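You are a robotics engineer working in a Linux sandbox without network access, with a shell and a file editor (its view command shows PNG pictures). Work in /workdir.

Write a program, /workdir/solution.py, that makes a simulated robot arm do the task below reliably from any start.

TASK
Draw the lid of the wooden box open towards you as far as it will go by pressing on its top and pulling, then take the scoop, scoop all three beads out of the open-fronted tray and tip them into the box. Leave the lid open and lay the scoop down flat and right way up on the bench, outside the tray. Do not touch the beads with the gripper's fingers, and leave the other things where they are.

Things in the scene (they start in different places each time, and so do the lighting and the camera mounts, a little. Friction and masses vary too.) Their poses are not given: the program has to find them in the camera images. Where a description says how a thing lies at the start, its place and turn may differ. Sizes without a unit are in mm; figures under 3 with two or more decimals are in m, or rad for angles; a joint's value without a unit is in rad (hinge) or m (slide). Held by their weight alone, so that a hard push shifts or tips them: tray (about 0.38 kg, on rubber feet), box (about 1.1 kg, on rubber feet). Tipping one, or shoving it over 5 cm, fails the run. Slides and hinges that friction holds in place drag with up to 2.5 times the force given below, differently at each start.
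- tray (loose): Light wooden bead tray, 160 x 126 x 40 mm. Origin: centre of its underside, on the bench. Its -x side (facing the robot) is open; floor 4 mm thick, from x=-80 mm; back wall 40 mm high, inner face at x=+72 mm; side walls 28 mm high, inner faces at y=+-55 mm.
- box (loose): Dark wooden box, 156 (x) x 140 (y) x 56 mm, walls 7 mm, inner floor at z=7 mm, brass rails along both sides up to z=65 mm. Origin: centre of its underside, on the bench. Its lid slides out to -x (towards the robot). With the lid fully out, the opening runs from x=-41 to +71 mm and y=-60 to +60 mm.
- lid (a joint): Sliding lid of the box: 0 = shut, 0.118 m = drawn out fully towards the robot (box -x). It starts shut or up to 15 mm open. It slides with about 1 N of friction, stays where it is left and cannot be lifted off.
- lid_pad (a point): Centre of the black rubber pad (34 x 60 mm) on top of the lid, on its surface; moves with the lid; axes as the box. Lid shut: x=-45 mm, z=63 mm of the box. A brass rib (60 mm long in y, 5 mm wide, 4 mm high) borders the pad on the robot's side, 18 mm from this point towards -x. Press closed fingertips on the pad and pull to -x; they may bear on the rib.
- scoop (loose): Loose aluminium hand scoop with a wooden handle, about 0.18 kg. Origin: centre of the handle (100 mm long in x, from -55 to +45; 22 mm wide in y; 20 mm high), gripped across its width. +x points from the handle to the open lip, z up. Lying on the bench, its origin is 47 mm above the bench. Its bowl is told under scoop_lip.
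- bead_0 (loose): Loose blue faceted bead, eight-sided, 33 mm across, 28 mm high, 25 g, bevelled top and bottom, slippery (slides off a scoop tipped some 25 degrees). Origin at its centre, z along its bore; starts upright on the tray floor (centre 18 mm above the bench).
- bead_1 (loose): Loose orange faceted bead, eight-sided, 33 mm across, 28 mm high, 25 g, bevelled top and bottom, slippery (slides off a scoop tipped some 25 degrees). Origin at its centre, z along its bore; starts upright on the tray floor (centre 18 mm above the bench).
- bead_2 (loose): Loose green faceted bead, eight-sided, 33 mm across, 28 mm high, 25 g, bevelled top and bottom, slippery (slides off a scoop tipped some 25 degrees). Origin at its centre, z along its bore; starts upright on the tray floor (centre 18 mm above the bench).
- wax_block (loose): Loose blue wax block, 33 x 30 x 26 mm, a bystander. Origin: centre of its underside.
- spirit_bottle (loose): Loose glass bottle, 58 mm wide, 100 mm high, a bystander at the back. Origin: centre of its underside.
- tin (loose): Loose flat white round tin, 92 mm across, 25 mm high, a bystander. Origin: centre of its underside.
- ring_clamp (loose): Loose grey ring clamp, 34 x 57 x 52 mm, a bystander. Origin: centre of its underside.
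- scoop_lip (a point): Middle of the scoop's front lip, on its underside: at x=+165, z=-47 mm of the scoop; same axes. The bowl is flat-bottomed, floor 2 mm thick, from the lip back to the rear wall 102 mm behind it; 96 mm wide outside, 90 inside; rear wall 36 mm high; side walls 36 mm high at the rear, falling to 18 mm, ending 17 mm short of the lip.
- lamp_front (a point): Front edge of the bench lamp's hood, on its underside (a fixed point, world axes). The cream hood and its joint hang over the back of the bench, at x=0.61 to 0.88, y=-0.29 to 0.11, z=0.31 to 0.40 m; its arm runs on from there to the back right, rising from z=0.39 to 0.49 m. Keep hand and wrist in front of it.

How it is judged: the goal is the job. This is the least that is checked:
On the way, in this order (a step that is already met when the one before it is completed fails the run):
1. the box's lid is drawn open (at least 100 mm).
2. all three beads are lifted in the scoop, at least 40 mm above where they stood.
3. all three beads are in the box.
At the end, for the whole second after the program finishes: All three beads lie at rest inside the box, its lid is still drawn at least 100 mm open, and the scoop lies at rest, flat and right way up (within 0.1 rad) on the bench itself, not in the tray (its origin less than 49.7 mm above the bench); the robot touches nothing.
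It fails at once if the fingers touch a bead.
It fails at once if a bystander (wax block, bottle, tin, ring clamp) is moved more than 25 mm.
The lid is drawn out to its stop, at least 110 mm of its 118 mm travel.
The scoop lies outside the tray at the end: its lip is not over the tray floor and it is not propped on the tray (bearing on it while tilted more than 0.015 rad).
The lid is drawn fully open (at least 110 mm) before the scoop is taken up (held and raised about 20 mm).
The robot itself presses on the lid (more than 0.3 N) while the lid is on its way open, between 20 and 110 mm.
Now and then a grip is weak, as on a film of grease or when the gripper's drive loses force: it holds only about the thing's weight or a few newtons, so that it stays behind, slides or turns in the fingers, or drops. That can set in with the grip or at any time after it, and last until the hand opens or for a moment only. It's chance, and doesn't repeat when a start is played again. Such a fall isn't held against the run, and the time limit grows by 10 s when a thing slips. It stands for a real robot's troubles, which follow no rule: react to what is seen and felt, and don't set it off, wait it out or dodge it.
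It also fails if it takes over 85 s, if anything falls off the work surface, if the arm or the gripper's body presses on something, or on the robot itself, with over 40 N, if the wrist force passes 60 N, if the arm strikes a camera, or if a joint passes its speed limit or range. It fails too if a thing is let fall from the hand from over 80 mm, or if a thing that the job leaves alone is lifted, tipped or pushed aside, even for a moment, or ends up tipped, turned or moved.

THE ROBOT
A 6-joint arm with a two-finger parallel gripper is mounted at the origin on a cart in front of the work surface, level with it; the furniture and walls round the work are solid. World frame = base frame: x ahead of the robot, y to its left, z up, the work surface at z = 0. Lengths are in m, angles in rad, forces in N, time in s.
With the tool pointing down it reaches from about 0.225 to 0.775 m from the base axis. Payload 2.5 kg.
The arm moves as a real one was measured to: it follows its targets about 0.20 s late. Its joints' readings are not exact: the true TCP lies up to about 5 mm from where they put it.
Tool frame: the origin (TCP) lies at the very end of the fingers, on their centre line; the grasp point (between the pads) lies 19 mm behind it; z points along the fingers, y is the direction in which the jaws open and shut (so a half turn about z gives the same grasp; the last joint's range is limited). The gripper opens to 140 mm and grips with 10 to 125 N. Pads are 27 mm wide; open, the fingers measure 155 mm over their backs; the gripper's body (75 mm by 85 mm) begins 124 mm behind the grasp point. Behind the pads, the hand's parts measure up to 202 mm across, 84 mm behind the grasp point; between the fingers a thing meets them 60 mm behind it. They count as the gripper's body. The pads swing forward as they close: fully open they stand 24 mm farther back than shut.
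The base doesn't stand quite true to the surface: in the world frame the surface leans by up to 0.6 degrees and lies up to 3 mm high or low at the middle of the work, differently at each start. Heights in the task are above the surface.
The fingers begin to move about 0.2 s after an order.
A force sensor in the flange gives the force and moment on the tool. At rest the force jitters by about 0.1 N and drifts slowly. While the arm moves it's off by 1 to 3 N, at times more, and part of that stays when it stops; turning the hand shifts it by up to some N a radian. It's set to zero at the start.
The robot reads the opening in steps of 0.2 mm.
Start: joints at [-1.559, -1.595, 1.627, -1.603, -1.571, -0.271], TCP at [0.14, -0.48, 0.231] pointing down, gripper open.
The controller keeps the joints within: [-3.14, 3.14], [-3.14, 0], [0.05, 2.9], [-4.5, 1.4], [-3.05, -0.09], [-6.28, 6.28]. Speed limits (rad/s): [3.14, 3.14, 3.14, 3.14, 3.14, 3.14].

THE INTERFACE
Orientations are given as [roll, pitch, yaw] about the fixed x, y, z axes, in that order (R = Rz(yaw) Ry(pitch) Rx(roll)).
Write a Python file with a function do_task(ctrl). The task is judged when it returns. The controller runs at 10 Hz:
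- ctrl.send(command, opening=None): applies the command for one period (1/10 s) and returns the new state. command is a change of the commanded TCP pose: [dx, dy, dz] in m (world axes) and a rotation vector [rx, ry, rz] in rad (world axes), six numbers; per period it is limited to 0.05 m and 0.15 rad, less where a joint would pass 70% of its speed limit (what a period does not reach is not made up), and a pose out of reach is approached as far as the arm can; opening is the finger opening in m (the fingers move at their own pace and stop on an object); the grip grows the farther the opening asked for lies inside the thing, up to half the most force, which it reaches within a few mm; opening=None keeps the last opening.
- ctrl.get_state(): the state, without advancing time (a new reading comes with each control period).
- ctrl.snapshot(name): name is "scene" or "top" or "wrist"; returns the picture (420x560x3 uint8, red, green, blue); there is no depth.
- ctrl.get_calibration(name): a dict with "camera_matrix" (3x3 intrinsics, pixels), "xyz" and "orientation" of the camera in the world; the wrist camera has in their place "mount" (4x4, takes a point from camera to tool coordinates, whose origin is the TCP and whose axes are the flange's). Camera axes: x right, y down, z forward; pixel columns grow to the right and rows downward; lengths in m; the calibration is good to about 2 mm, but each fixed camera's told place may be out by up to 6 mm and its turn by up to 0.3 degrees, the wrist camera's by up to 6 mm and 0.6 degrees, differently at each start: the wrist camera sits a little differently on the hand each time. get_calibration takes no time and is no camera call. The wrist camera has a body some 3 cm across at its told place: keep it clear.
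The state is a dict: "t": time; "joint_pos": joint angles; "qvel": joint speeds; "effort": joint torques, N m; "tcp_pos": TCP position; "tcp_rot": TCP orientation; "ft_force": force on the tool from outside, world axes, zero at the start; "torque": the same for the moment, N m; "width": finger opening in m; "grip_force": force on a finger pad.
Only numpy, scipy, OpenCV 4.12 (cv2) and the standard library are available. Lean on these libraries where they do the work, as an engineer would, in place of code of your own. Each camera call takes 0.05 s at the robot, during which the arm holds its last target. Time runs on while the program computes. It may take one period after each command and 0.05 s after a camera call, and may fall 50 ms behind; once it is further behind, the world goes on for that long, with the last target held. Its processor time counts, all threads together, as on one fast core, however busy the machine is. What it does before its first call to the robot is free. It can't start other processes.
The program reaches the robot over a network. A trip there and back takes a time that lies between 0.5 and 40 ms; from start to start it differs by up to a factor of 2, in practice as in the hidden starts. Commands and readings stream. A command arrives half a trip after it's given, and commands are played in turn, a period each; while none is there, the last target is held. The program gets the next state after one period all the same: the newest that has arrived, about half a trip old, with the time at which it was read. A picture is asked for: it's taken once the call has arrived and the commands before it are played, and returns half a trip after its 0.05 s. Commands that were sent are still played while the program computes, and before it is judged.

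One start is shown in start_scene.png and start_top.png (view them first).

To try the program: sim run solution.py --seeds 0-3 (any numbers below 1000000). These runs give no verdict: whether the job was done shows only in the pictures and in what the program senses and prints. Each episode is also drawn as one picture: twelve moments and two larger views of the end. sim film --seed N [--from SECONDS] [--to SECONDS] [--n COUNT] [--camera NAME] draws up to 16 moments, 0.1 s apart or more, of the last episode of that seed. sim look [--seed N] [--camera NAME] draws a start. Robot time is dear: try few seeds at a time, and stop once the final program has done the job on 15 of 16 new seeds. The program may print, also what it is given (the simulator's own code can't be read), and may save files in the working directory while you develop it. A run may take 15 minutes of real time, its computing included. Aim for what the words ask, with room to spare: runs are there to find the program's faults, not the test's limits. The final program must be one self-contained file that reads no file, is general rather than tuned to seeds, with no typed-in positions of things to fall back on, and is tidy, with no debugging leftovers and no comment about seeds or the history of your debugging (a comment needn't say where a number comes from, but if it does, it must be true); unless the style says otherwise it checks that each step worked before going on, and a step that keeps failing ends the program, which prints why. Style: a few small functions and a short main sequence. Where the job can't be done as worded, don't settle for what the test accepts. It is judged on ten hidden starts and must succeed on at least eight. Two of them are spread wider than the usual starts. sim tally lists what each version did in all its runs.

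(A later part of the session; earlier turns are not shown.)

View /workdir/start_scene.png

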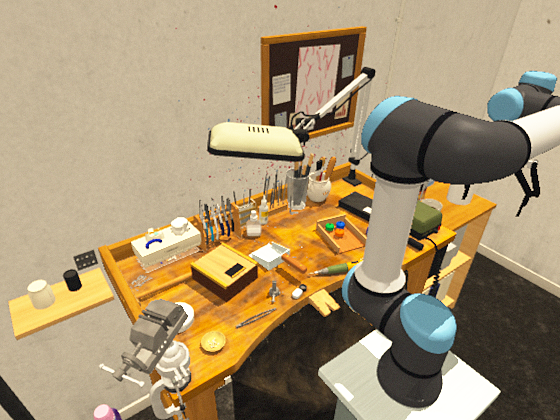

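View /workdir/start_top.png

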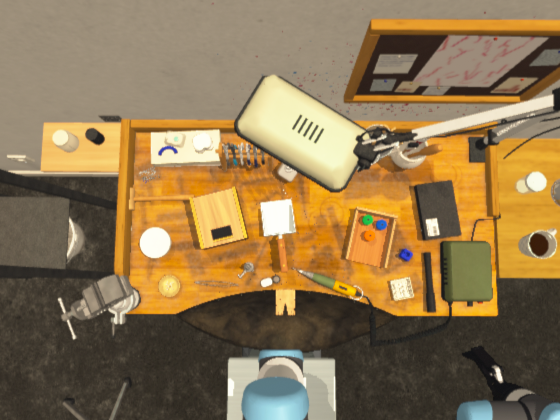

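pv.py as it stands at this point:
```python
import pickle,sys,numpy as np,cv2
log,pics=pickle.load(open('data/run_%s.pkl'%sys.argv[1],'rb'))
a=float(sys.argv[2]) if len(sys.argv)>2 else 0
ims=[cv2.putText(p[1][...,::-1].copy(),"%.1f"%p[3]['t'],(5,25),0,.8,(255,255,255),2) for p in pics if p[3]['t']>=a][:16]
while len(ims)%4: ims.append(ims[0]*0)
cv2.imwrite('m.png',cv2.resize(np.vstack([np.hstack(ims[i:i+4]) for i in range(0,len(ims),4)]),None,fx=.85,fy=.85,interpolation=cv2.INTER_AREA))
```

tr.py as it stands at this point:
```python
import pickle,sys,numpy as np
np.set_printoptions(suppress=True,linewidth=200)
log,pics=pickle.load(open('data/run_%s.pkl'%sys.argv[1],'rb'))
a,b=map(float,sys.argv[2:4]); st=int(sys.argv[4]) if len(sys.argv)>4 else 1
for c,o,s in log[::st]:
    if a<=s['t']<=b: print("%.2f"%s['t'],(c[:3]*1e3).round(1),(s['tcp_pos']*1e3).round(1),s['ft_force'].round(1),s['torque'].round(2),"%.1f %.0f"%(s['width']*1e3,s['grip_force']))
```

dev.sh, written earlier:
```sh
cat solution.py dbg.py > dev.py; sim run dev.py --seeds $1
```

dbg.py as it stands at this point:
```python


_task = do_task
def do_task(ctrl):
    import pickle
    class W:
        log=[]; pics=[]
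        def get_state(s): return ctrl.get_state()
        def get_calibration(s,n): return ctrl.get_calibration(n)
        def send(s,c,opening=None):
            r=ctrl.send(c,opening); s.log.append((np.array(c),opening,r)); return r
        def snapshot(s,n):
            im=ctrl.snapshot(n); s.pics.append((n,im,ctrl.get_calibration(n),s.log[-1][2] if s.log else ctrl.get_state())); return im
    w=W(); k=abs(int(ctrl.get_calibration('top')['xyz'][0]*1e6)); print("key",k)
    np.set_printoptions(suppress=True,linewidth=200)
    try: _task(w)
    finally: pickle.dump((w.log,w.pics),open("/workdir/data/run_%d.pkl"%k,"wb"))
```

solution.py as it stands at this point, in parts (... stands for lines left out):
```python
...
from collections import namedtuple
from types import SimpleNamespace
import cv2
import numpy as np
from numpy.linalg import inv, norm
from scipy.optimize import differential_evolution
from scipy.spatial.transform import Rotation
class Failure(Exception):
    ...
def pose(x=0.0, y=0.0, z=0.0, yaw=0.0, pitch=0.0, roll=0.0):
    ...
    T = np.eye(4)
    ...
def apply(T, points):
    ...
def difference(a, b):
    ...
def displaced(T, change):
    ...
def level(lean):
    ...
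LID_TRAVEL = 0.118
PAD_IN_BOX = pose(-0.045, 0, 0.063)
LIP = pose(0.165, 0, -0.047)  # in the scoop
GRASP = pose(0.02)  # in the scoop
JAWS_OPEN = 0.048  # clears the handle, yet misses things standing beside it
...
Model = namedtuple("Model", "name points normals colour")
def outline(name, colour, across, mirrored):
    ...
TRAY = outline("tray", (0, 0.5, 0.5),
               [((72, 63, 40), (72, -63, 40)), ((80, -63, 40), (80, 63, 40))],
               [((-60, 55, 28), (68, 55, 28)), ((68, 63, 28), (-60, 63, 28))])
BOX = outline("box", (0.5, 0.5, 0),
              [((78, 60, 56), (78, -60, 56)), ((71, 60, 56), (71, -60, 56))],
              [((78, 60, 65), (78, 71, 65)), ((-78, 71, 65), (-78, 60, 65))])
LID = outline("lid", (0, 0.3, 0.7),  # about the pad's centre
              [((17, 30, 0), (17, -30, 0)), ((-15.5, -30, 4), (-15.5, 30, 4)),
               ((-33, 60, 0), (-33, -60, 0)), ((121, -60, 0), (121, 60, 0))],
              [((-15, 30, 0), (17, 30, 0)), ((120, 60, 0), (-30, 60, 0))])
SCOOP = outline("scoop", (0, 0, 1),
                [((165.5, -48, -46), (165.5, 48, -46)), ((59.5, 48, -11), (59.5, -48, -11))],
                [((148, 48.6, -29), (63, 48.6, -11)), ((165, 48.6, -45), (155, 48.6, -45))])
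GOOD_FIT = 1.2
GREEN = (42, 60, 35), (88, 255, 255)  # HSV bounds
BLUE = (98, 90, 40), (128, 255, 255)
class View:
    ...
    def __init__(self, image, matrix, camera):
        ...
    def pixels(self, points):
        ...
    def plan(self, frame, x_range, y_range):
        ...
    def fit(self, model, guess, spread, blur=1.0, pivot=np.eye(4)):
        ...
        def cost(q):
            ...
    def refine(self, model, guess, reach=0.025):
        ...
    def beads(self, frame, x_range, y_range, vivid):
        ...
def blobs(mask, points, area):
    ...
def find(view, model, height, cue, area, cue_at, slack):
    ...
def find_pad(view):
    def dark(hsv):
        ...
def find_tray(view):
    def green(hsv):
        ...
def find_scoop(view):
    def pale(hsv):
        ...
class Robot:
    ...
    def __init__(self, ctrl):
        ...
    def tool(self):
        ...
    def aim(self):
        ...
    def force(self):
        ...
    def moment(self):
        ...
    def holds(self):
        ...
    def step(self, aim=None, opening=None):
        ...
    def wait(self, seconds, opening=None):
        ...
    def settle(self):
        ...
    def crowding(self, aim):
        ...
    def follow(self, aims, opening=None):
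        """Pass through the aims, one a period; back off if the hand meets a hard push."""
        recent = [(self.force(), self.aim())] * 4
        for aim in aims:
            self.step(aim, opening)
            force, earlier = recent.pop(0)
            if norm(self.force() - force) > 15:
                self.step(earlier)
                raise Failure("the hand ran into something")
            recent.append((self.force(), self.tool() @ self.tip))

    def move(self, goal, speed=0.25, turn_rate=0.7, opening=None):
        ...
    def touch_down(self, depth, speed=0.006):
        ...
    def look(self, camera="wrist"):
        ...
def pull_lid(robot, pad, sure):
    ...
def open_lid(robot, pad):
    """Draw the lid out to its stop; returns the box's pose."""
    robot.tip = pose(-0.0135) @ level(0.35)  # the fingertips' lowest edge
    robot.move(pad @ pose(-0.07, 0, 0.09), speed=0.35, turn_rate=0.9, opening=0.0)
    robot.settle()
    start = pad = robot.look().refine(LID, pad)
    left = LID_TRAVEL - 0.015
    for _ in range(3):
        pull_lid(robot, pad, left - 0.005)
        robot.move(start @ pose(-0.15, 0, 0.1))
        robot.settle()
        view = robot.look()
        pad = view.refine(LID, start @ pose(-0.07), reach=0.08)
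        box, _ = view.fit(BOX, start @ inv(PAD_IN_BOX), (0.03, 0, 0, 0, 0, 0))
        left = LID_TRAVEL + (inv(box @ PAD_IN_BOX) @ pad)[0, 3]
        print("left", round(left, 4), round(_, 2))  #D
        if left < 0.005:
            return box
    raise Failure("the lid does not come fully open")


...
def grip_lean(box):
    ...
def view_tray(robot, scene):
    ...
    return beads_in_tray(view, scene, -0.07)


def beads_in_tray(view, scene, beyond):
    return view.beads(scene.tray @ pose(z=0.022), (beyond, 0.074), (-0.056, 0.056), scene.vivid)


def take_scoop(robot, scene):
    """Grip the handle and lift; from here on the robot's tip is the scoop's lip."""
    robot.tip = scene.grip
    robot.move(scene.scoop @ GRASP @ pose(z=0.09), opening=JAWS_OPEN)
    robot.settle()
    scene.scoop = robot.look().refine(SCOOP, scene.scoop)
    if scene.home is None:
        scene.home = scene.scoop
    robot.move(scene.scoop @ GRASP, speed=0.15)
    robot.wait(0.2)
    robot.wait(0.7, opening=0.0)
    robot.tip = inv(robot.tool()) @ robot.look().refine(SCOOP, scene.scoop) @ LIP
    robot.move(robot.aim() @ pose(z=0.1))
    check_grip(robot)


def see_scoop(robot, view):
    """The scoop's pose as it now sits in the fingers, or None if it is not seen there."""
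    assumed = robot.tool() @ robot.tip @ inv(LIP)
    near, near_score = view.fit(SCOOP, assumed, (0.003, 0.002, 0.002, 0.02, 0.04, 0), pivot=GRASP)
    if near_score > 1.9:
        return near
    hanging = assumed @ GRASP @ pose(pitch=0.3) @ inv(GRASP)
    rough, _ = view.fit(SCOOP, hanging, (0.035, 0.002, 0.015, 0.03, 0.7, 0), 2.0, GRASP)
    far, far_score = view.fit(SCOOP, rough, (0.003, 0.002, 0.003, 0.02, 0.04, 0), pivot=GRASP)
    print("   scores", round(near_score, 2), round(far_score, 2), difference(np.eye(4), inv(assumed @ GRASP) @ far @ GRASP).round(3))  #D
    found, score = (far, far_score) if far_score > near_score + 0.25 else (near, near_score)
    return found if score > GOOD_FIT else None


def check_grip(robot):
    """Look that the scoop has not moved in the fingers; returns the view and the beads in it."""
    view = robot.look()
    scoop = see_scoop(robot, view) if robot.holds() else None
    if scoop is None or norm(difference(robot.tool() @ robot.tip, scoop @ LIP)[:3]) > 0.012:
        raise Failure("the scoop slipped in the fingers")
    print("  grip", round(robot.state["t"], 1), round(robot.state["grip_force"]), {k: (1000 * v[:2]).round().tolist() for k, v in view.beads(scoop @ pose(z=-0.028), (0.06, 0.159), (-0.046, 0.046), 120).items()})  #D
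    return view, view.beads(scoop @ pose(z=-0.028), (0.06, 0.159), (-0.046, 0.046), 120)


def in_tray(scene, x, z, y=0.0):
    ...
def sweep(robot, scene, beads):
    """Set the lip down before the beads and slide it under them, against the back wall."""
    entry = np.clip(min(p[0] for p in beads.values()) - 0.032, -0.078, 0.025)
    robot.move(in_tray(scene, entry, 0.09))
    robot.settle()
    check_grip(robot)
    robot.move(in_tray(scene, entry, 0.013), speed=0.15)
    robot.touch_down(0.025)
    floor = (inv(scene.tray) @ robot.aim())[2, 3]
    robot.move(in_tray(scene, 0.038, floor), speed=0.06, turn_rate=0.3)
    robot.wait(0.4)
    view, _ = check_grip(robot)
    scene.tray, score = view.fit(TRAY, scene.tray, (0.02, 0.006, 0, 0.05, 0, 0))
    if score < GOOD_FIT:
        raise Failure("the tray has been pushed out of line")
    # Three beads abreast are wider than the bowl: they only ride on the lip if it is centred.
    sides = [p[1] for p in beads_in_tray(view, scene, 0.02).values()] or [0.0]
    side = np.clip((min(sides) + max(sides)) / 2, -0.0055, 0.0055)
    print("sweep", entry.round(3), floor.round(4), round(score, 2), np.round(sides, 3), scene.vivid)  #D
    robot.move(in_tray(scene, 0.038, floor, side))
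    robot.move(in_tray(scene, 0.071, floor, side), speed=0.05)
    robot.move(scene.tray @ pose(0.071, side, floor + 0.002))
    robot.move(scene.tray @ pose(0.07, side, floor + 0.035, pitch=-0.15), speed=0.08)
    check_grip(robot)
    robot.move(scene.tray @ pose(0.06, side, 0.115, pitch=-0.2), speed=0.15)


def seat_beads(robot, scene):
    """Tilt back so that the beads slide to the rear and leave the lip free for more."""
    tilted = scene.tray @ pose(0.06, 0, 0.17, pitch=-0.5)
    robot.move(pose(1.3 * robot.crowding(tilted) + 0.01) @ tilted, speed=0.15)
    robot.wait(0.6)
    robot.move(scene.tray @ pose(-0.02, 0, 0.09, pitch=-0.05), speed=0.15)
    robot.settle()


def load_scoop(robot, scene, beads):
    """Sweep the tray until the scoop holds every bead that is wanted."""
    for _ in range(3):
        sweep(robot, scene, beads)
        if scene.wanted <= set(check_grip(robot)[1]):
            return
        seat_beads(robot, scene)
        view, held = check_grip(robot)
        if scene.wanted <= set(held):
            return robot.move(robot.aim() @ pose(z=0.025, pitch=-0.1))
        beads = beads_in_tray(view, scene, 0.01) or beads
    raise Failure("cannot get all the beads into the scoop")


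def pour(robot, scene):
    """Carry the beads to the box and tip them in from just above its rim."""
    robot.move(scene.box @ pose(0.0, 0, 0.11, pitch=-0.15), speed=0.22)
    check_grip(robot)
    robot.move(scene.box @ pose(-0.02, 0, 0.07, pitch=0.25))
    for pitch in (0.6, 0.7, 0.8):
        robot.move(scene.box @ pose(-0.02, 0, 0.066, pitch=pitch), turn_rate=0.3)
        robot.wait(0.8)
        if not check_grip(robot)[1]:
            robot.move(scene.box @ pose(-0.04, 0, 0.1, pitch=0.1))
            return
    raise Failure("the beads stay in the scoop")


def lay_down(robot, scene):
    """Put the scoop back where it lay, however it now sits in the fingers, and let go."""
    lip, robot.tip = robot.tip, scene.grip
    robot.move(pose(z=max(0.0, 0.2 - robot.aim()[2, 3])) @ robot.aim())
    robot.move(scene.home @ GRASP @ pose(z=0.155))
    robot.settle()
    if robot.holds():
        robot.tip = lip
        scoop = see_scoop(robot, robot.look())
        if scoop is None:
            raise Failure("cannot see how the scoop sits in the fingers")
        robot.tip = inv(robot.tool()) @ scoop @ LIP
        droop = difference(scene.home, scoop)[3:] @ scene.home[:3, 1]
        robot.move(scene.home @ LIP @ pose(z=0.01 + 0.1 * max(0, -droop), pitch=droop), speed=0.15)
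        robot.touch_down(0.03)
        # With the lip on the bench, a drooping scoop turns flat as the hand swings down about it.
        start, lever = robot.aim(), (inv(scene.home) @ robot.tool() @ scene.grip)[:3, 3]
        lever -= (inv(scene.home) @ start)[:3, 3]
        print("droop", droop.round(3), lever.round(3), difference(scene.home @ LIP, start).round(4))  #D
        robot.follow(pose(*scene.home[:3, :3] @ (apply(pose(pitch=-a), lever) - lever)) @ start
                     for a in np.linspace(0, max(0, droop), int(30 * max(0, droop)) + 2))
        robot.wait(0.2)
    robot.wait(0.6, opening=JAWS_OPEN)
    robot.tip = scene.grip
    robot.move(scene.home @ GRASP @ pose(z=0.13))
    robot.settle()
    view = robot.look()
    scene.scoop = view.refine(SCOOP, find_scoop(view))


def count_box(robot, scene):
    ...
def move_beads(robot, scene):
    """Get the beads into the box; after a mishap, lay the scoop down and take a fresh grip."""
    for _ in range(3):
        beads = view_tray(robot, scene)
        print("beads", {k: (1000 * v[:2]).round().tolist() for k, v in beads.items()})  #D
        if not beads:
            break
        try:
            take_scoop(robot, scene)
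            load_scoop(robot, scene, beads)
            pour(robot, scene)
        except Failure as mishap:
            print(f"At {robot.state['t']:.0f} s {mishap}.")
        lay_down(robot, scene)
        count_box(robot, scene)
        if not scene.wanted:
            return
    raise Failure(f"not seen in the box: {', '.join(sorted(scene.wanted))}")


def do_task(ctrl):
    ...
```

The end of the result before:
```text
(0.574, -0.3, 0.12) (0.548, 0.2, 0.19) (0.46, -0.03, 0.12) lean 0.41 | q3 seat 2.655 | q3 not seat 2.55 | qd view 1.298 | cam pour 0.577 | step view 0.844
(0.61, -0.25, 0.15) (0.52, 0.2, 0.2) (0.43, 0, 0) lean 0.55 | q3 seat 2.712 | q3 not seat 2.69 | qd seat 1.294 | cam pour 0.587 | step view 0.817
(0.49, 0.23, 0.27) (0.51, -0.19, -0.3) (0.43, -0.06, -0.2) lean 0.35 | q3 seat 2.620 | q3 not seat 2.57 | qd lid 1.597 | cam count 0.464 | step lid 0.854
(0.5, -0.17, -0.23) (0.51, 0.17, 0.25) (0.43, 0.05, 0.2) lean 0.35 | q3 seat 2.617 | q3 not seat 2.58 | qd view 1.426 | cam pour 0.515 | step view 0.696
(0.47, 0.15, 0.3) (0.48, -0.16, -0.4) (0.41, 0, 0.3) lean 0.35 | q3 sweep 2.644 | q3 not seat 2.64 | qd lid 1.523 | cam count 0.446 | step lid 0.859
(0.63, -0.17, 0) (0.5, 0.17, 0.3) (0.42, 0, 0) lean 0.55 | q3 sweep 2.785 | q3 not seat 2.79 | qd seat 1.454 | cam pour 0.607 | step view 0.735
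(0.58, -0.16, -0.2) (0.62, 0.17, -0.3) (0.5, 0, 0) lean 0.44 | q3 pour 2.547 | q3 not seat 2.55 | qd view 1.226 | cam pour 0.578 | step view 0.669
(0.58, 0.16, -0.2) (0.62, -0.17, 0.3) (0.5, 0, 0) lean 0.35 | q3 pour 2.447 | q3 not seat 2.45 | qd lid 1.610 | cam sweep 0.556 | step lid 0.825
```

```bash
cd /workdir; sh dev.sh 2,3,5,6 | grep -v "find\|drawn"
```

```text
seed 2: ran (48.8 s, 0.97 s of it while the program computed)
  peaks (forces smoothed over 0.04 s; joint_speed as a share of its limit): {'wrist_N': 7.68, 'joint_speed': 0.5}
  printed:
    key 391972
      fit lid 1.77 [-0.0054 -0.0051 -0.0006  0.      0.     -0.0019]
      fit lid 2.06 [-0.0355 -0.0092  0.0025  0.      0.     -0.0025]
    left -0.0023 1.85
      fit tray 2.04 [-0.0084 -0.0063 -0.0021  0.      0.     -0.0025]
    beads {'blue': [0.0, -18.0], 'green': [44.0, 18.0], 'orange': [44.0, -24.0]}
      fit scoop 2.52 [-0.0057 -0.0072 -0.0015  0.      0.     -0.0048]
      fit scoop 2.48 [ 0.0012 -0.0005 -0.0004  0.      0.      0.001 ]
      grip 19.1 62 {}
      grip 21.2 62 {}
      grip 26.4 62 {'blue': [144.0, -18.0]}
    sweep -0.032 0.0039 2.0 [-0.018  0.018 -0.022] 185
      grip 29.2 62 {'blue': [116.0, -12.0], 'green': [144.0, 18.0], 'orange': [146.0, -22.0]}
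      grip 30.2 62 {'blue': [116.0, -12.0], 'green': [144.0, 18.0], 'orange': [146.0, -22.0]}
      grip 32.7 62 {'blue': [116.0, -12.0], 'green': [144.0, 18.0], 'orange': [146.0, -22.0]}
      grip 36.0 62 {}
    droop 0.009 [-0.145  0.001  0.049] [ 0.      0.     -0.0004 -0.0017  0.009   0.    ]
      fit scoop 2.52 [ 0.0004 -0.0002 -0.002   0.      0.      0.0024]
    Done: the beads are in the box and the scoop is on the bench.
seed 3: ran (51.49 s, 1.48 s of it while the program computed)
  peaks (forces smoothed over 0.04 s; joint_speed as a share of its limit): {'wrist_N': 16.36, 'joint_speed': 0.4}
  printed:
    key 394874
      fit lid 1.97 [-0.0009  0.0015  0.0004  0.      0.     -0.0023]
      fit lid 1.81 [-0.0397 -0.0046 -0.      0.      0.      0.0047]
    left -0.0007 1.31
      fit tray 1.99 [0.0026 0.0047 0.0022 0.     0.     0.0001]
    beads {'blue': [46.0, -22.0], 'green': [-2.0, -2.0], 'orange': [48.0, 20.0]}
      fit scoop 2.41 [ 0.0012  0.0041  0.0017  0.      0.     -0.0099]
      fit scoop 2.28 [ 0.0009  0.0006 -0.0008  0.      0.      0.0011]
      grip 20.4 62 {}
      grip 22.3 62 {}
      grip 27.8 63 {}
    sweep -0.034 0.0027 1.94 [-0.028  0.002  0.032] 182
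       scores 1.49 1.57 [ 0.005 -0.004 -0.011 -0.005  0.115 -0.01 ]
      grip 30.6 62 {'blue': [148.0, -32.0], 'green': [148.0, 0.0], 'orange': [148.0, 32.0]}
       scores 1.62 1.4 [ 0.     0.     0.017 -0.001  0.195 -0.005]
      grip 31.7 62 {'blue': [148.0, -32.0], 'green': [148.0, 0.0], 'orange': [148.0, 30.0]}
       scores 1.66 1.74 [ 0.    -0.    -0.006  0.001 -0.058 -0.001]
      grip 34.6 62 {'blue': [148.0, -32.0], 'green': [148.0, 0.0], 'orange': [148.0, 30.0]}
       scores 1.4 1.42 [-0.014  0.001 -0.012 -0.002 -0.144 -0.006]
      grip 38.0 62 {}
    droop 0.017 [-0.145 -0.     0.051] [ 0.     -0.     -0.0011 -0.0019  0.0172  0.    ]
      fit scoop 2.46 [-0.0008 -0.0002  0.0027  0.      0.      0.0024]
    Done: the beads are in the box and the scoop is on the bench.
seed 5: ran (49.68 s, 1.07 s of it while the program computed)
  peaks (forces smoothed over 0.04 s; joint_speed as a share of its limit): {'wrist_N': 9.83, 'joint_speed': 0.43}
  printed:
    key 385267
      fit lid 1.96 [ 0.0078 -0.0084 -0.0036  0.      0.     -0.0059]
      fit lid 1.83 [-0.0415  0.0061  0.0029  0.      0.     -0.0014]
    left -0.0019 1.94
      fit tray 2.11 [ 0.0089 -0.0022  0.0016  0.      0.      0.0007]
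    beads {'blue': [42.0, 18.0], 'green': [44.0, -20.0], 'orange': [6.0, 14.0]}
      fit scoop 2.59 [ 0.0088 -0.0052 -0.0007  0.      0.     -0.002 ]
      fit scoop 2.53 [ 0.0006 -0.0005 -0.0005  0.      0.     -0.0036]
      grip 19.9 62 {}
      grip 21.7 62 {}
      grip 27.2 63 {'orange': [144.0, 14.0]}
    sweep -0.026 0.0015 2.05 [ 0.02  -0.02   0.014] 193
      grip 30.0 62 {'blue': [146.0, 18.0], 'green': [144.0, -22.0], 'orange': [116.0, 10.0]}
      grip 31.0 62 {'blue': [146.0, 18.0], 'green': [144.0, -22.0], 'orange': [116.0, 10.0]}
      grip 33.5 62 {'blue': [146.0, 18.0], 'green': [144.0, -22.0], 'orange': [116.0, 10.0]}
      grip 36.8 62 {}
    droop 0.008 [-0.145  0.001  0.049] [ 0.      0.     -0.0011  0.0016  0.0078 -0.    ]
      fit scoop 2.59 [ 0.0003 -0.0001 -0.0015  0.      0.      0.0008]
    Done: the beads are in the box and the scoop is on the bench.
seed 6: ran (53.3 s, 1.06 s of it while the program computed)
  peaks (forces smoothed over 0.04 s; joint_speed as a share of its limit): {'wrist_N': 7.72, 'joint_speed': 0.39}
  printed:
    key 403604
      fit lid 1.94 [-0.0033 -0.0022  0.0057  0.      0.     -0.01  ]
      fit lid 1.73 [-0.0493  0.0008  0.0033  0.      0.     -0.0027]
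    left -0.0011 1.75
      fit tray 2.01 [-0.0006 -0.0011  0.0082  0.      0.      0.0013]
    beads {'blue': [2.0, -20.0], 'green': [52.0, 20.0], 'orange': [44.0, -24.0]}
      fit scoop 2.51 [-0.0009 -0.0008  0.0063  0.      0.      0.0014]
      fit scoop 2.43 [ 0.001  -0.0015 -0.0005  0.      0.      0.0056]
      grip 20.8 63 {}
      grip 22.8 63 {}
      grip 28.1 63 {'blue': [146.0, -16.0]}
    sweep -0.03 0.0028 1.96 [-0.016  0.02  -0.024] 183
      grip 31.0 63 {'blue': [118.0, -10.0], 'green': [146.0, 22.0], 'orange': [146.0, -22.0]}
      grip 31.9 63 {'blue': [118.0, -8.0], 'green': [144.0, 20.0], 'orange': [146.0, -22.0]}
      grip 34.6 63 {'blue': [118.0, -8.0], 'green': [146.0, 22.0], 'orange': [146.0, -22.0]}
      grip 37.9 63 {}
    droop 0.021 [-0.145  0.001  0.049] [ 0.     -0.     -0.0004  0.0048  0.02    0.    ]
      fit scoop 2.49 [-0.0014  0.0007  0.0065  0.      0.     -0.0025]
      fit tray 2.02 [-0.0006 -0.      0.0002  0.      0.     -0.0002]
    beads {}
    Stopped: not seen in the box: blue.
4 run
```

```bash
cd /workdir; python3 pv.py 403604 31; cp m.png m1.png; python3 pv.py 394874 27; python3 tr.py 394874 27.5 31 
```

View /workdir/m1.png

View /workdir/m.png

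```text
27.55 [0. 0. 0.] [456.1 186.6  49.9] [-3.9 -0.3 -0.7] [-0.03  0.72  0.01] 19.5 63
27.65 [0. 0. 0.] [456.5 186.7  49.7] [-3.6 -0.9 -0.4] [-0.04  0.73  0.01] 19.5 63
27.75 [0. 0. 0.] [456.7 186.7  49.6] [-3.7 -0.9 -0.3] [-0.04  0.74  0.01] 19.5 63
27.98 [0.  0.3 0. ] [456.8 186.7  49.5] [-3.5 -1.2 -0.5] [-0.06  0.76  0.01] 19.5 63
28.07 [ 0.1  0.7 -0. ] [456.8 186.9  49.5] [-3.3 -1.4 -0.4] [-0.15  0.73 -0.07] 19.5 63
28.18 [0.1 0.7 0. ] [456.8 187.2  49.5] [-3.  -1.4 -0.5] [-0.26  0.65 -0.15] 19.5 63
28.27 [0.  0.3 0. ] [456.9 187.6  49.5] [-2.8 -1.9 -0.6] [-0.32  0.57 -0.21] 19.5 62
28.38 [0.9 0.2 0. ] [457.  188.1  49.5] [-2.5 -1.8 -0.4] [-0.32  0.58 -0.21] 19.5 62
28.48 [2.5 0.5 0. ] [457.3 188.6  49.6] [-3.1 -1.1 -0.4] [-0.2  0.7 -0.1] 19.5 63
28.57 [3.6 0.7 0. ] [458.6 189.   49.5] [-2.7 -0.6 -0.5] [-0.09  0.75 -0.02] 19.5 63
28.68 [4.4 0.8 0. ] [460.9 189.5  49.5] [-3.5 -0.6 -0.7] [-0.06  0.76  0.01] 19.5 63
28.77 [4.8 0.9 0. ] [464.2 190.1  49.6] [-3.  -0.3  0.1] [-0.05  0.74  0.  ] 19.5 63
28.88 [4.8 0.9 0. ] [468.2 190.9  49.5] [-3.5 -0.1 -0.5] [-0.05  0.84  0.02] 19.5 63
28.98 [4.4 0.8 0. ] [472.8 191.8  49.6] [-3.8 -1.1 -0.1] [-0.05  0.85  0.01] 19.5 63
29.07 [3.6 0.7 0. ] [477.2 192.6  49.5] [-6.5 -1.4  0.7] [-0.18  1.39  0.07] 19.5 63
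29.18 [2.5 0.5 0. ] [481.4 193.4  49.5] [-6.2 -0.8  0.8] [-0.14  1.37  0.1 ] 19.5 63
29.27 [0.9 0.2 0. ] [484.9 194.   49.5] [-6.2 -1.5  1.8] [-0.11  1.35  0.11] 19.5 63
29.38 [-0.4 -0.1 -1.2] [486.9 194.6  49.3] [-14.   -1.5   5.6] [-0.03  3.26  0.48] 19.5 63
29.48 [-1.  -0.2 -2.8] [487.7 194.8  48.6] [-16.4  -1.9   6.7] [-0.17  3.87  0.57] 19.5 64
29.57 [-1.1 -0.2 -3.4] [487.7 194.9  47.1] [-16.5  -1.2   6.2] [-0.16  4.03  0.62] 19.5 64
29.68 [-0.8 -0.2 -2.9] [487.2 194.8  44.5] [-12.8  -0.5   4.1] [0.07 3.38 0.65] 19.5 63
29.77 [-0.3 -0.1 -1.2] [486.5 194.7  41.7] [-8.8  1.   0.9] [0.31 2.5  0.66] 19.5 63
29.88 [-0.2 -0.   0.5] [485.9 194.6  39.4] [-4.8  0.7 -0.9] [0.33 1.84 0.53] 19.5 63
29.98 [-0.6 -0.1  1.4] [485.4 194.3  38.4] [-2.7  0.1 -2.7] [-0.12  1.68  0.17] 19.5 62
30.07 [-0.8 -0.1  2. ] [485.  194.   38.5] [-1.8 -0.1 -3.6] [-0.29  1.62  0.  ] 19.5 62
30.18 [-0.8 -0.1  2.2] [484.5 193.9  39.7] [-1.5 -0.5 -3.1] [-0.28  1.55 -0.  ] 19.5 62
30.27 [-0.7 -0.1  2.2] [483.9 193.8  41.4] [-2.1 -0.8 -3.9] [-0.28  1.57 -0.01] 19.5 62
30.38 [-0.5 -0.1  1.9] [483.2 193.7  43.3] [-1.2 -0.5 -4. ] [-0.3   1.64 -0.  ] 19.5 62
30.48 [-0.3 -0.1  1.4] [482.6 193.5  45.3] [-1.6 -1.  -4.7] [-0.31  1.71 -0.01] 19.5 62
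30.57 [-0.1 -0.   0.5] [482.  193.5  47. ] [-1.6 -0.8 -4.2] [-0.31  1.77  0.01] 19.5 62
30.90 [-0.4 -0.1  2.4] [481.3 193.3  49.4] [-1.7  0.  -3.9] [-0.33  1.83  0.  ] 19.5 62
31.00 [-0.9 -0.2  6.5] [481.1 193.3  50.3] [-1.2  0.2 -4.3] [-0.33  1.85  0.01] 19.5 62
```

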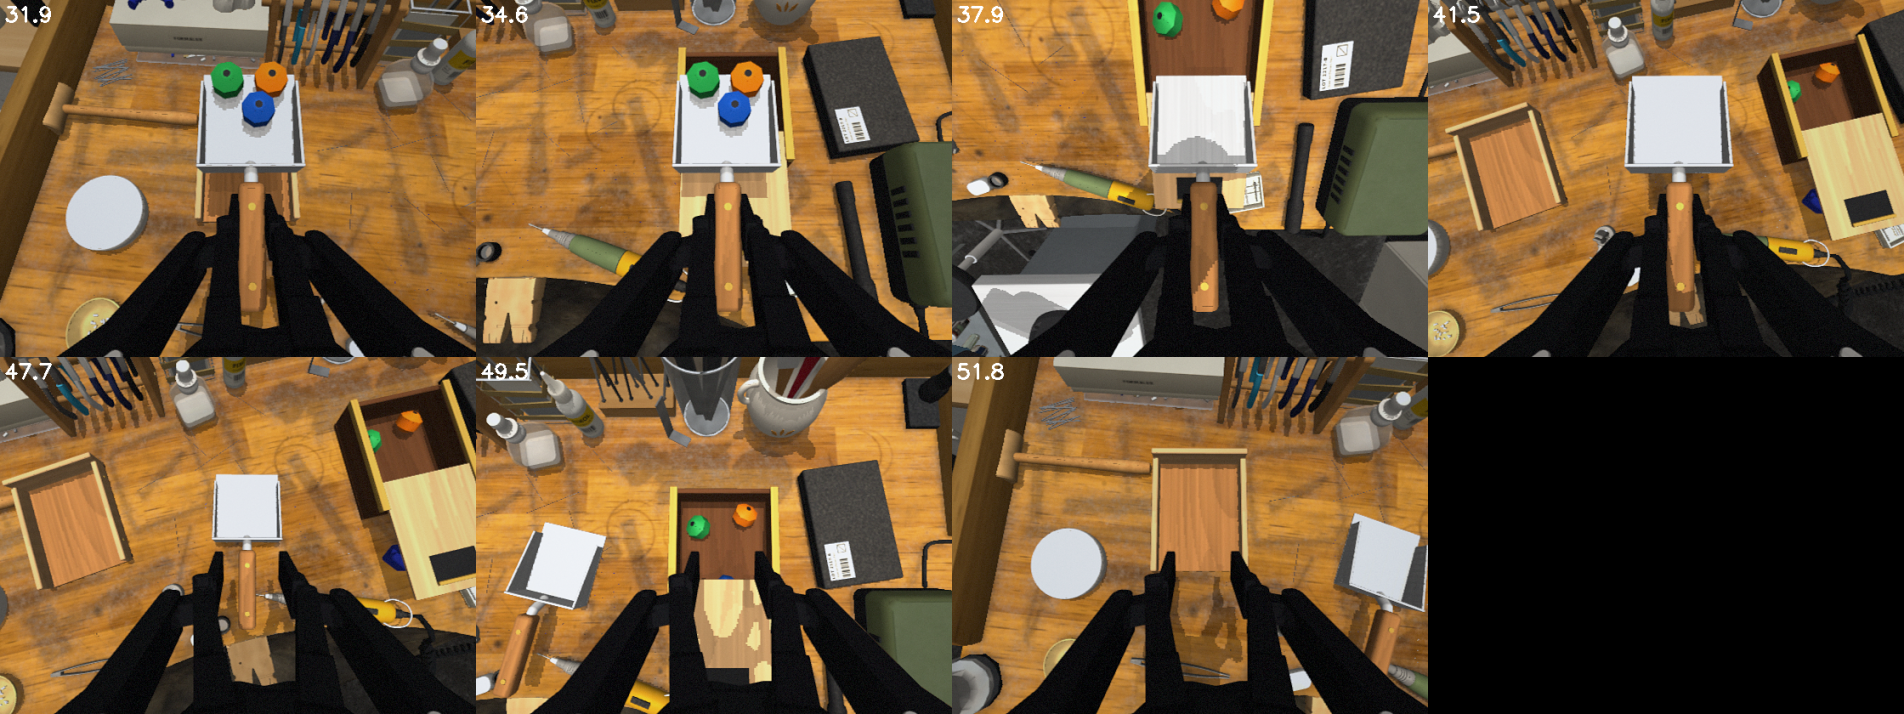

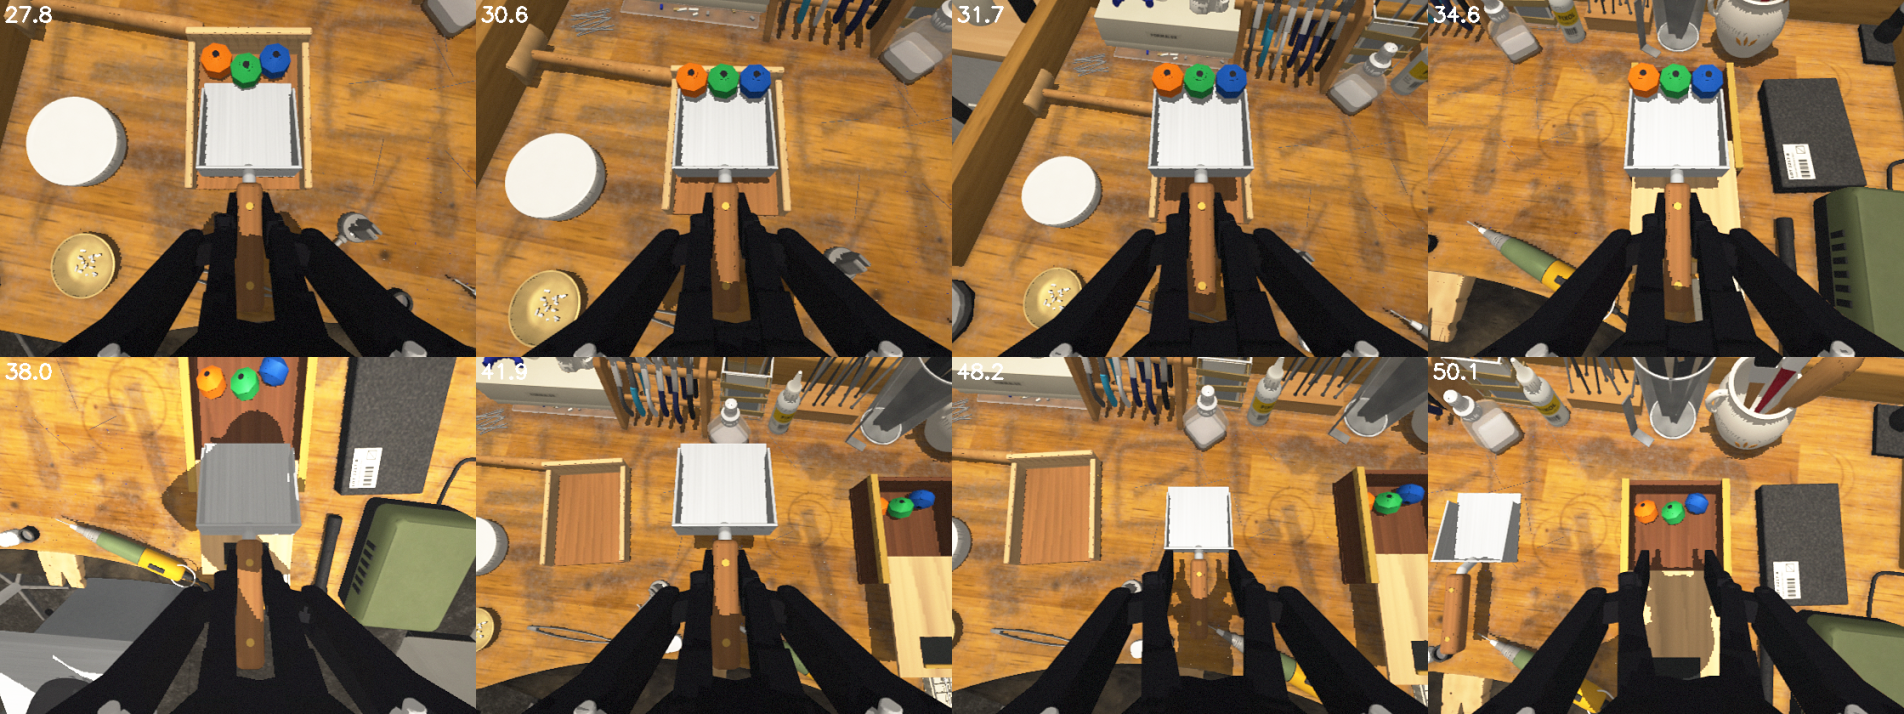

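```bash
cd /workdir; cat > c2.py <<'E'
import pickle,glob,solution as S
from solution import *
np.set_printoptions(suppress=True,linewidth=200)
S.print=lambda *a:0
for k in (394874,403604,391972,419314):
    log,pics=pickle.load(open('data/run_%d.pkl'%k,'rb'))
    V=[(View(im,c['camera_matrix'],pose(*s['tcp_pos'],*s['tcp_rot'][::-1])@c['mount']),s) for n,im,c,s in pics if n=='wrist' and .012<s['width']<.03]
    T=lambda s:pose(*s['tcp_pos'],*s['tcp_rot'][::-1])
    for col in ((0,0,1),(-.4,0,1),(-.7,0,1)):
        M=SCOOP._replace(colour=np.float32(col)); S.SCOOP=M
        sc=V[0][0].refine(M,find_scoop(V[0][0])); g=inv(T(V[0][1]))@sc
        print(k,col,sc[:3,3].round(4),[round(float(v.fit(M,T(s)@g,(0.003,0.002,0.002,0.02,0.04,0),pivot=GRASP)[1]),2) for v,s in V])
for col in ((0,0,1),(-.4,0,1)):
  S.SCOOP=SCOOP._replace(colour=np.float32(col)); o=[]
  for f in sorted(glob.glob('data/top*')):
    im,c=pickle.load(open(f,'rb'))['top']; v=View(im,c['camera_matrix'],pose(*c['xyz'],*c['orientation'][::-1]))
    T=find_scoop(v); o.append(np.r_[T[:2,3],T[1,0],v.fit(S.SCOOP,T,(1e-4,0,0,0,0,0),.8)[1]])
  o=np.array(o); print(o[:,3].min(), abs(o-p).max(0) if col[0] else ''); p=o
E
python3 c2.py
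```

```text
394874 (0, 0, 1) [ 0.4619 -0.0226  0.0479] [2.32, 2.36, 2.0, 2.12, 1.49, 1.62, 1.66, 1.4, 2.24]
394874 (-0.4, 0, 1) [ 0.4618 -0.0226  0.0482] [2.14, 2.16, 1.85, 1.85, 1.31, 1.44, 1.46, 1.3, 2.03]
394874 (-0.7, 0, 1) [ 0.4618 -0.0226  0.0484] [1.93, 1.94, 1.7, 1.54, 1.09, 1.25, 1.22, 1.21, 1.79]
403604 (0, 0, 1) [ 0.4369 -0.0352  0.0527] [2.44, 2.48, 2.34, 2.23, 1.93, 2.02, 2.09, 2.19, 2.45]
403604 (-0.4, 0, 1) [ 0.4369 -0.035   0.0529] [2.25, 2.29, 2.14, 1.98, 1.68, 1.82, 1.85, 1.97, 2.26]
Traceback (most recent call last):
  File "/workdir/c2.py", line 11, in <module>
    sc=V[0][0].refine(M,find_scoop(V[0][0])); g=inv(T(V[0][1]))@sc
                        ~~~~~~~~~~^^^^^^^^^
  File "/workdir/solution.py", line 181, in find_scoop
    return find(view, SCOOP, 0.047, pale, (4000, 14000), (0.114, 0, -0.037), 0.025)
  File "/workdir/solution.py", line 160, in find
    raise Failure(f"cannot find the {model.name}")
solution.Failure: cannot find the scoop
```

```bash
cd /workdir; python3 - <<'E'
import pickle,solution as S
from solution import *
log,pics=pickle.load(open('data/run_391972.pkl','rb'))
V=[(View(im,c['camera_matrix'],pose(*s['tcp_pos'],*s['tcp_rot'][::-1])@c['mount']),s) for n,im,c,s in pics if n=='wrist' and .012<s['width']<.03]
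hsv,p=V[0][0].plan(pose(z=.01),(.34,.73),(-.42,.42))
m=cv2.inRange(hsv,(0,0,140),(180,65,255)); print(V[0][1]['t'],cv2.connectedComponentsWithStats(cv2.morphologyEx(m,cv2.MORPH_OPEN,np.ones((5,5))))[2][:,4]*4)
for q in blobs(m,p,(4000,14000)): print(q,V[0][0].fit(SCOOP,pose(*q)@inv(pose(.114,0,-.037)),(.025,.025,0,.75,0,0),.8,pose(.114,0,-.037))[1])
E
```

```text
18.2667 [318976    364   8260]
[0.562 0.022 0.01 ] 2.358884811401367
```

```bash
cd /workdir; python3 - <<'E'
s=open('solution.py').read()
def R(a,b):
    global s
    assert a in s,a
    s=s.replace(a,b)
R("return found if score > GOOD_FIT else None","return found if score > 1.0 else None  # beads and shade hide part of the outline")
R("- force) > 15","- force) > 20")
R("in_tray(scene, 0.071, floor, side)","in_tray(scene, 0.069, floor, side)")
R("pose(0.071, side, floor + 0.002)","pose(0.069, side, floor + 0.002)")
R("pose(0.07, side, floor + 0.035","pose(0.068, side, floor + 0.035")
R("for pitch in (0.6, 0.7, 0.8)","for pitch in (0.6, 0.72)")
R('''    return view, view.beads(scoop @ pose(z=-0.028), (0.06, 0.159), (-0.046, 0.046), 120)
''','''    return view, beads_in_scoop(view, scoop)
''')
R('''def take_scoop''','''def beads_in_scoop(view, scoop):
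    return set(view.beads(scoop @ pose(z=-0.028), (0.06, 0.159), (-0.046, 0.046), 120))


def take_scoop''')
R('''    robot.move(robot.aim() @ pose(z=0.1))
    check_grip(robot)
''','''    robot.move(robot.aim() @ pose(z=0.1))
''')
R('''    for _ in range(3):
        sweep(robot, scene, beads)
        if scene.wanted <= set(check_grip(robot)[1]):
            return
        seat_beads(robot, scene)
        view, held = check_grip(robot)
        if scene.wanted <= set(held):
            return robot.move(robot.aim() @ pose(z=0.025, pitch=-0.1))
        beads = beads_in_tray(view, scene, 0.01) or beads
    raise Failure("cannot get all the beads into the scoop")
''','''    for sweeps in range(4):
        _, held = check_grip(robot)
        if scene.wanted <= held:
            return
        if sweeps == 3 or not beads:
            raise Failure("cannot get all the beads into the scoop")
        if sweeps or held:
            seat_beads(robot, scene)
            beads = beads_in_tray(check_grip(robot)[0], scene, 0.01) or beads
        sweep(robot, scene, beads)
''')
R('''    tilted = scene.tray @''','''    robot.move(scene.tray @ pose(0.06, 0, 0.115, pitch=-0.2))
    tilted = scene.tray @''')
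R('''    scene.scoop = view.refine(SCOOP, find_scoop(view))
''','''    scene.scoop = view.refine(SCOOP, find_scoop(view))
    return beads_in_scoop(view, scene.scoop)
''')
R('''    for _ in range(3):
        beads = view_tray''','''    loaded = set()
    for _ in range(3):
        beads = view_tray''')
R("if not beads:\n            break","if not beads and not loaded:\n            break")
R('''            pour(robot, scene)
''','''            pour(robot, scene)
''')
R('''        lay_down(robot, scene)
        count_box(robot, scene)
''','''        loaded = lay_down(robot, scene)
        count_box(robot, scene)
''')
open('solution.py','w').write(s)
d=open('dbg.py').read()
d=d.replace("            r=ctrl.send(c,opening);","""            if opening is not None: s.op=opening
            if s.op>.03 and s.n>0: s.done=True
            if s.op==0 and .012<ctrl.get_state()['width']<.03 and s.was and not s.done: s.n+=1
            if s.op>.03: s.was=True
            opening=INJ[2] if INJ and INJ[0]<=s.n<INJ[0]+INJ[1] and not s.done else s.op
            r=ctrl.send(c,opening);""").replace("log=[]; pics=[]","log=[]; pics=[]; op=.14; n=0; done=False; was=False").replace("    class W:","    INJ=eval(open('/workdir/inject.txt').read()).get(abs(int(ctrl.get_calibration('top')['xyz'][0]*1e6))); print('inject',INJ)\n    class W:")
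open('dbg.py','w').write(d)
E
echo '{391972:(3,999,.0216),385267:(22,3,.0219),403604:(75,999,.0216)}' > inject.txt; sh dev.sh 2,5,6 | grep -v "find\|drawn\|fit "
```

```text
seed 2: ran (89.53 s, 1.86 s of it while the program computed)
  peaks (forces smoothed over 0.04 s; joint_speed as a share of its limit): {'wrist_N': 7.31, 'joint_speed': 0.5}
  printed:
    inject (3, 999, 0.0216)
    key 391972
    left -0.0023 1.86
    beads {'blue': [0.0, -20.0], 'green': [44.0, 18.0], 'orange': [44.0, -24.0]}
      grip 19.1 9 {}
      grip 21.2 9 {}
      grip 26.3 9 {'blue': [144.0, -18.0]}
    sweep -0.032 0.0039 2.0 [-0.018  0.018 -0.022] 185
       scores 0.78 1.89 [-0.001 -0.    -0.003 -0.001  0.189 -0.005]
    At 29 s the scoop slipped in the fingers.
       scores 0.07 1.76 [-0.006 -0.    -0.007 -0.001  0.67  -0.008]
    droop 0.671 [-0.079  0.     0.133] [-0.     -0.      0.0008 -0.1238  0.6599  0.    ]
    beads {'blue': [48.0, 16.0], 'green': [12.0, 18.0], 'orange': [36.0, -18.0]}
    At 48 s the scoop slipped in the fingers.
    beads {'blue': [48.0, 16.0], 'green': [12.0, 18.0], 'orange': [36.0, -18.0]}
      grip 59.9 62 {}
      grip 62.0 62 {}
      grip 67.1 62 {'green': [148.0, 20.0]}
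    sweep -0.02 0.0035 2.0 [ 0.006  0.022 -0.026] 185
      grip 69.9 62 {'blue': [148.0, 2.0], 'green': [126.0, 24.0], 'orange': [146.0, -30.0]}
      grip 70.9 62 {'blue': [130.0, -2.0], 'green': [102.0, 16.0], 'orange': [146.0, -32.0]}
      grip 73.5 62 {'blue': [130.0, -2.0], 'green': [102.0, 16.0], 'orange': [146.0, -30.0]}
      grip 76.7 62 {}
    droop 0.022 [-0.145  0.001  0.052] [ 0.     -0.     -0.0004 -0.0041  0.0219 -0.    ]
    Done: the beads are in the box and the scoop is on the bench.
seed 5: ran (61.02 s, 1.29 s of it while the program computed)
  peaks (forces smoothed over 0.04 s; joint_speed as a share of its limit): {'wrist_N': 8.88, 'joint_speed': 0.43}
  printed:
    inject (22, 3, 0.0219)
    key 385267
    left -0.0017 1.93
    beads {'blue': [42.0, 18.0], 'green': [44.0, -20.0], 'orange': [6.0, 14.0]}
       scores 0.93 2.44 [-0.002 -0.001 -0.005  0.     0.123  0.   ]
    At 20 s the scoop slipped in the fingers.
    beads {'blue': [44.0, 18.0], 'green': [42.0, -20.0], 'orange': [6.0, 14.0]}
      grip 31.4 62 {}
      grip 33.3 62 {}
      grip 38.7 62 {'orange': [144.0, 14.0]}
    sweep -0.026 0.0021 2.06 [ 0.02  -0.02   0.014] 193
      grip 41.4 62 {'blue': [146.0, 18.0], 'green': [146.0, -22.0], 'orange': [118.0, 10.0]}
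      grip 42.4 62 {'blue': [146.0, 18.0], 'green': [146.0, -22.0], 'orange': [118.0, 12.0]}
      grip 44.9 62 {'blue': [146.0, 18.0], 'green': [146.0, -22.0], 'orange': [118.0, 12.0]}
      grip 48.1 62 {}
    droop 0.011 [-0.145  0.001  0.049] [ 0.      0.     -0.001   0.0021  0.0105  0.    ]
    Done: the beads are in the box and the scoop is on the bench.
seed 6: ran (81.21 s, 2.25 s of it while the program computed)
  peaks (forces smoothed over 0.04 s; joint_speed as a share of its limit): {'wrist_N': 7.69, 'joint_speed': 0.39}
  printed:
    inject (75, 999, 0.0216)
    key 403604
    left -0.001 1.75
    beads {'blue': [2.0, -20.0], 'green': [52.0, 20.0], 'orange': [44.0, -24.0]}
      grip 20.9 63 {}
      grip 22.9 63 {}
      grip 28.2 9 {'blue': [144.0, -16.0]}
    sweep -0.03 0.0028 1.95 [-0.016  0.02  -0.024] 183
       scores 0.71 1.86 [-0.001  0.    -0.    -0.001  0.202 -0.004]
    At 31 s the scoop slipped in the fingers.
       scores 0.05 1.74 [-0.006  0.    -0.003 -0.001  0.694 -0.003]
    droop 0.695 [-0.076  0.001  0.132] [ 0.     -0.      0.0009  0.1633  0.6752 -0.    ]
    beads {'blue': [56.0, 38.0], 'green': [16.0, 18.0], 'orange': [32.0, -24.0]}
      grip 50.6 63 {}
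      grip 52.6 63 {}
      grip 57.7 63 {}
    sweep -0.016 0.0027 1.95 [ 0.038  0.008 -0.026] 183
       scores 1.57 1.45 [-0.001  0.002  0.012  0.001  0.046  0.004]
      grip 60.5 63 {'blue': [152.0, 30.0], 'green': [152.0, -2.0], 'orange': [150.0, -32.0]}
       scores 1.69 1.6 [ 0.004  0.003 -0.016  0.006  0.083  0.007]
      grip 61.7 63 {'blue': [152.0, 30.0], 'green': [152.0, -2.0], 'orange': [150.0, -34.0]}
       scores 1.73 1.65 [ 0.001 -0.001  0.018  0.001  0.178  0.01 ]
      grip 64.7 63 {'blue': [152.0, 30.0], 'green': [150.0, -2.0], 'orange': [150.0, -34.0]}
      grip 68.1 63 {}
    droop 0.033 [-0.145  0.001  0.052] [ 0.      0.     -0.0004  0.0079  0.0325 -0.    ]
    Done: the beads are in the box and the scoop is on the bench.
3 run
```

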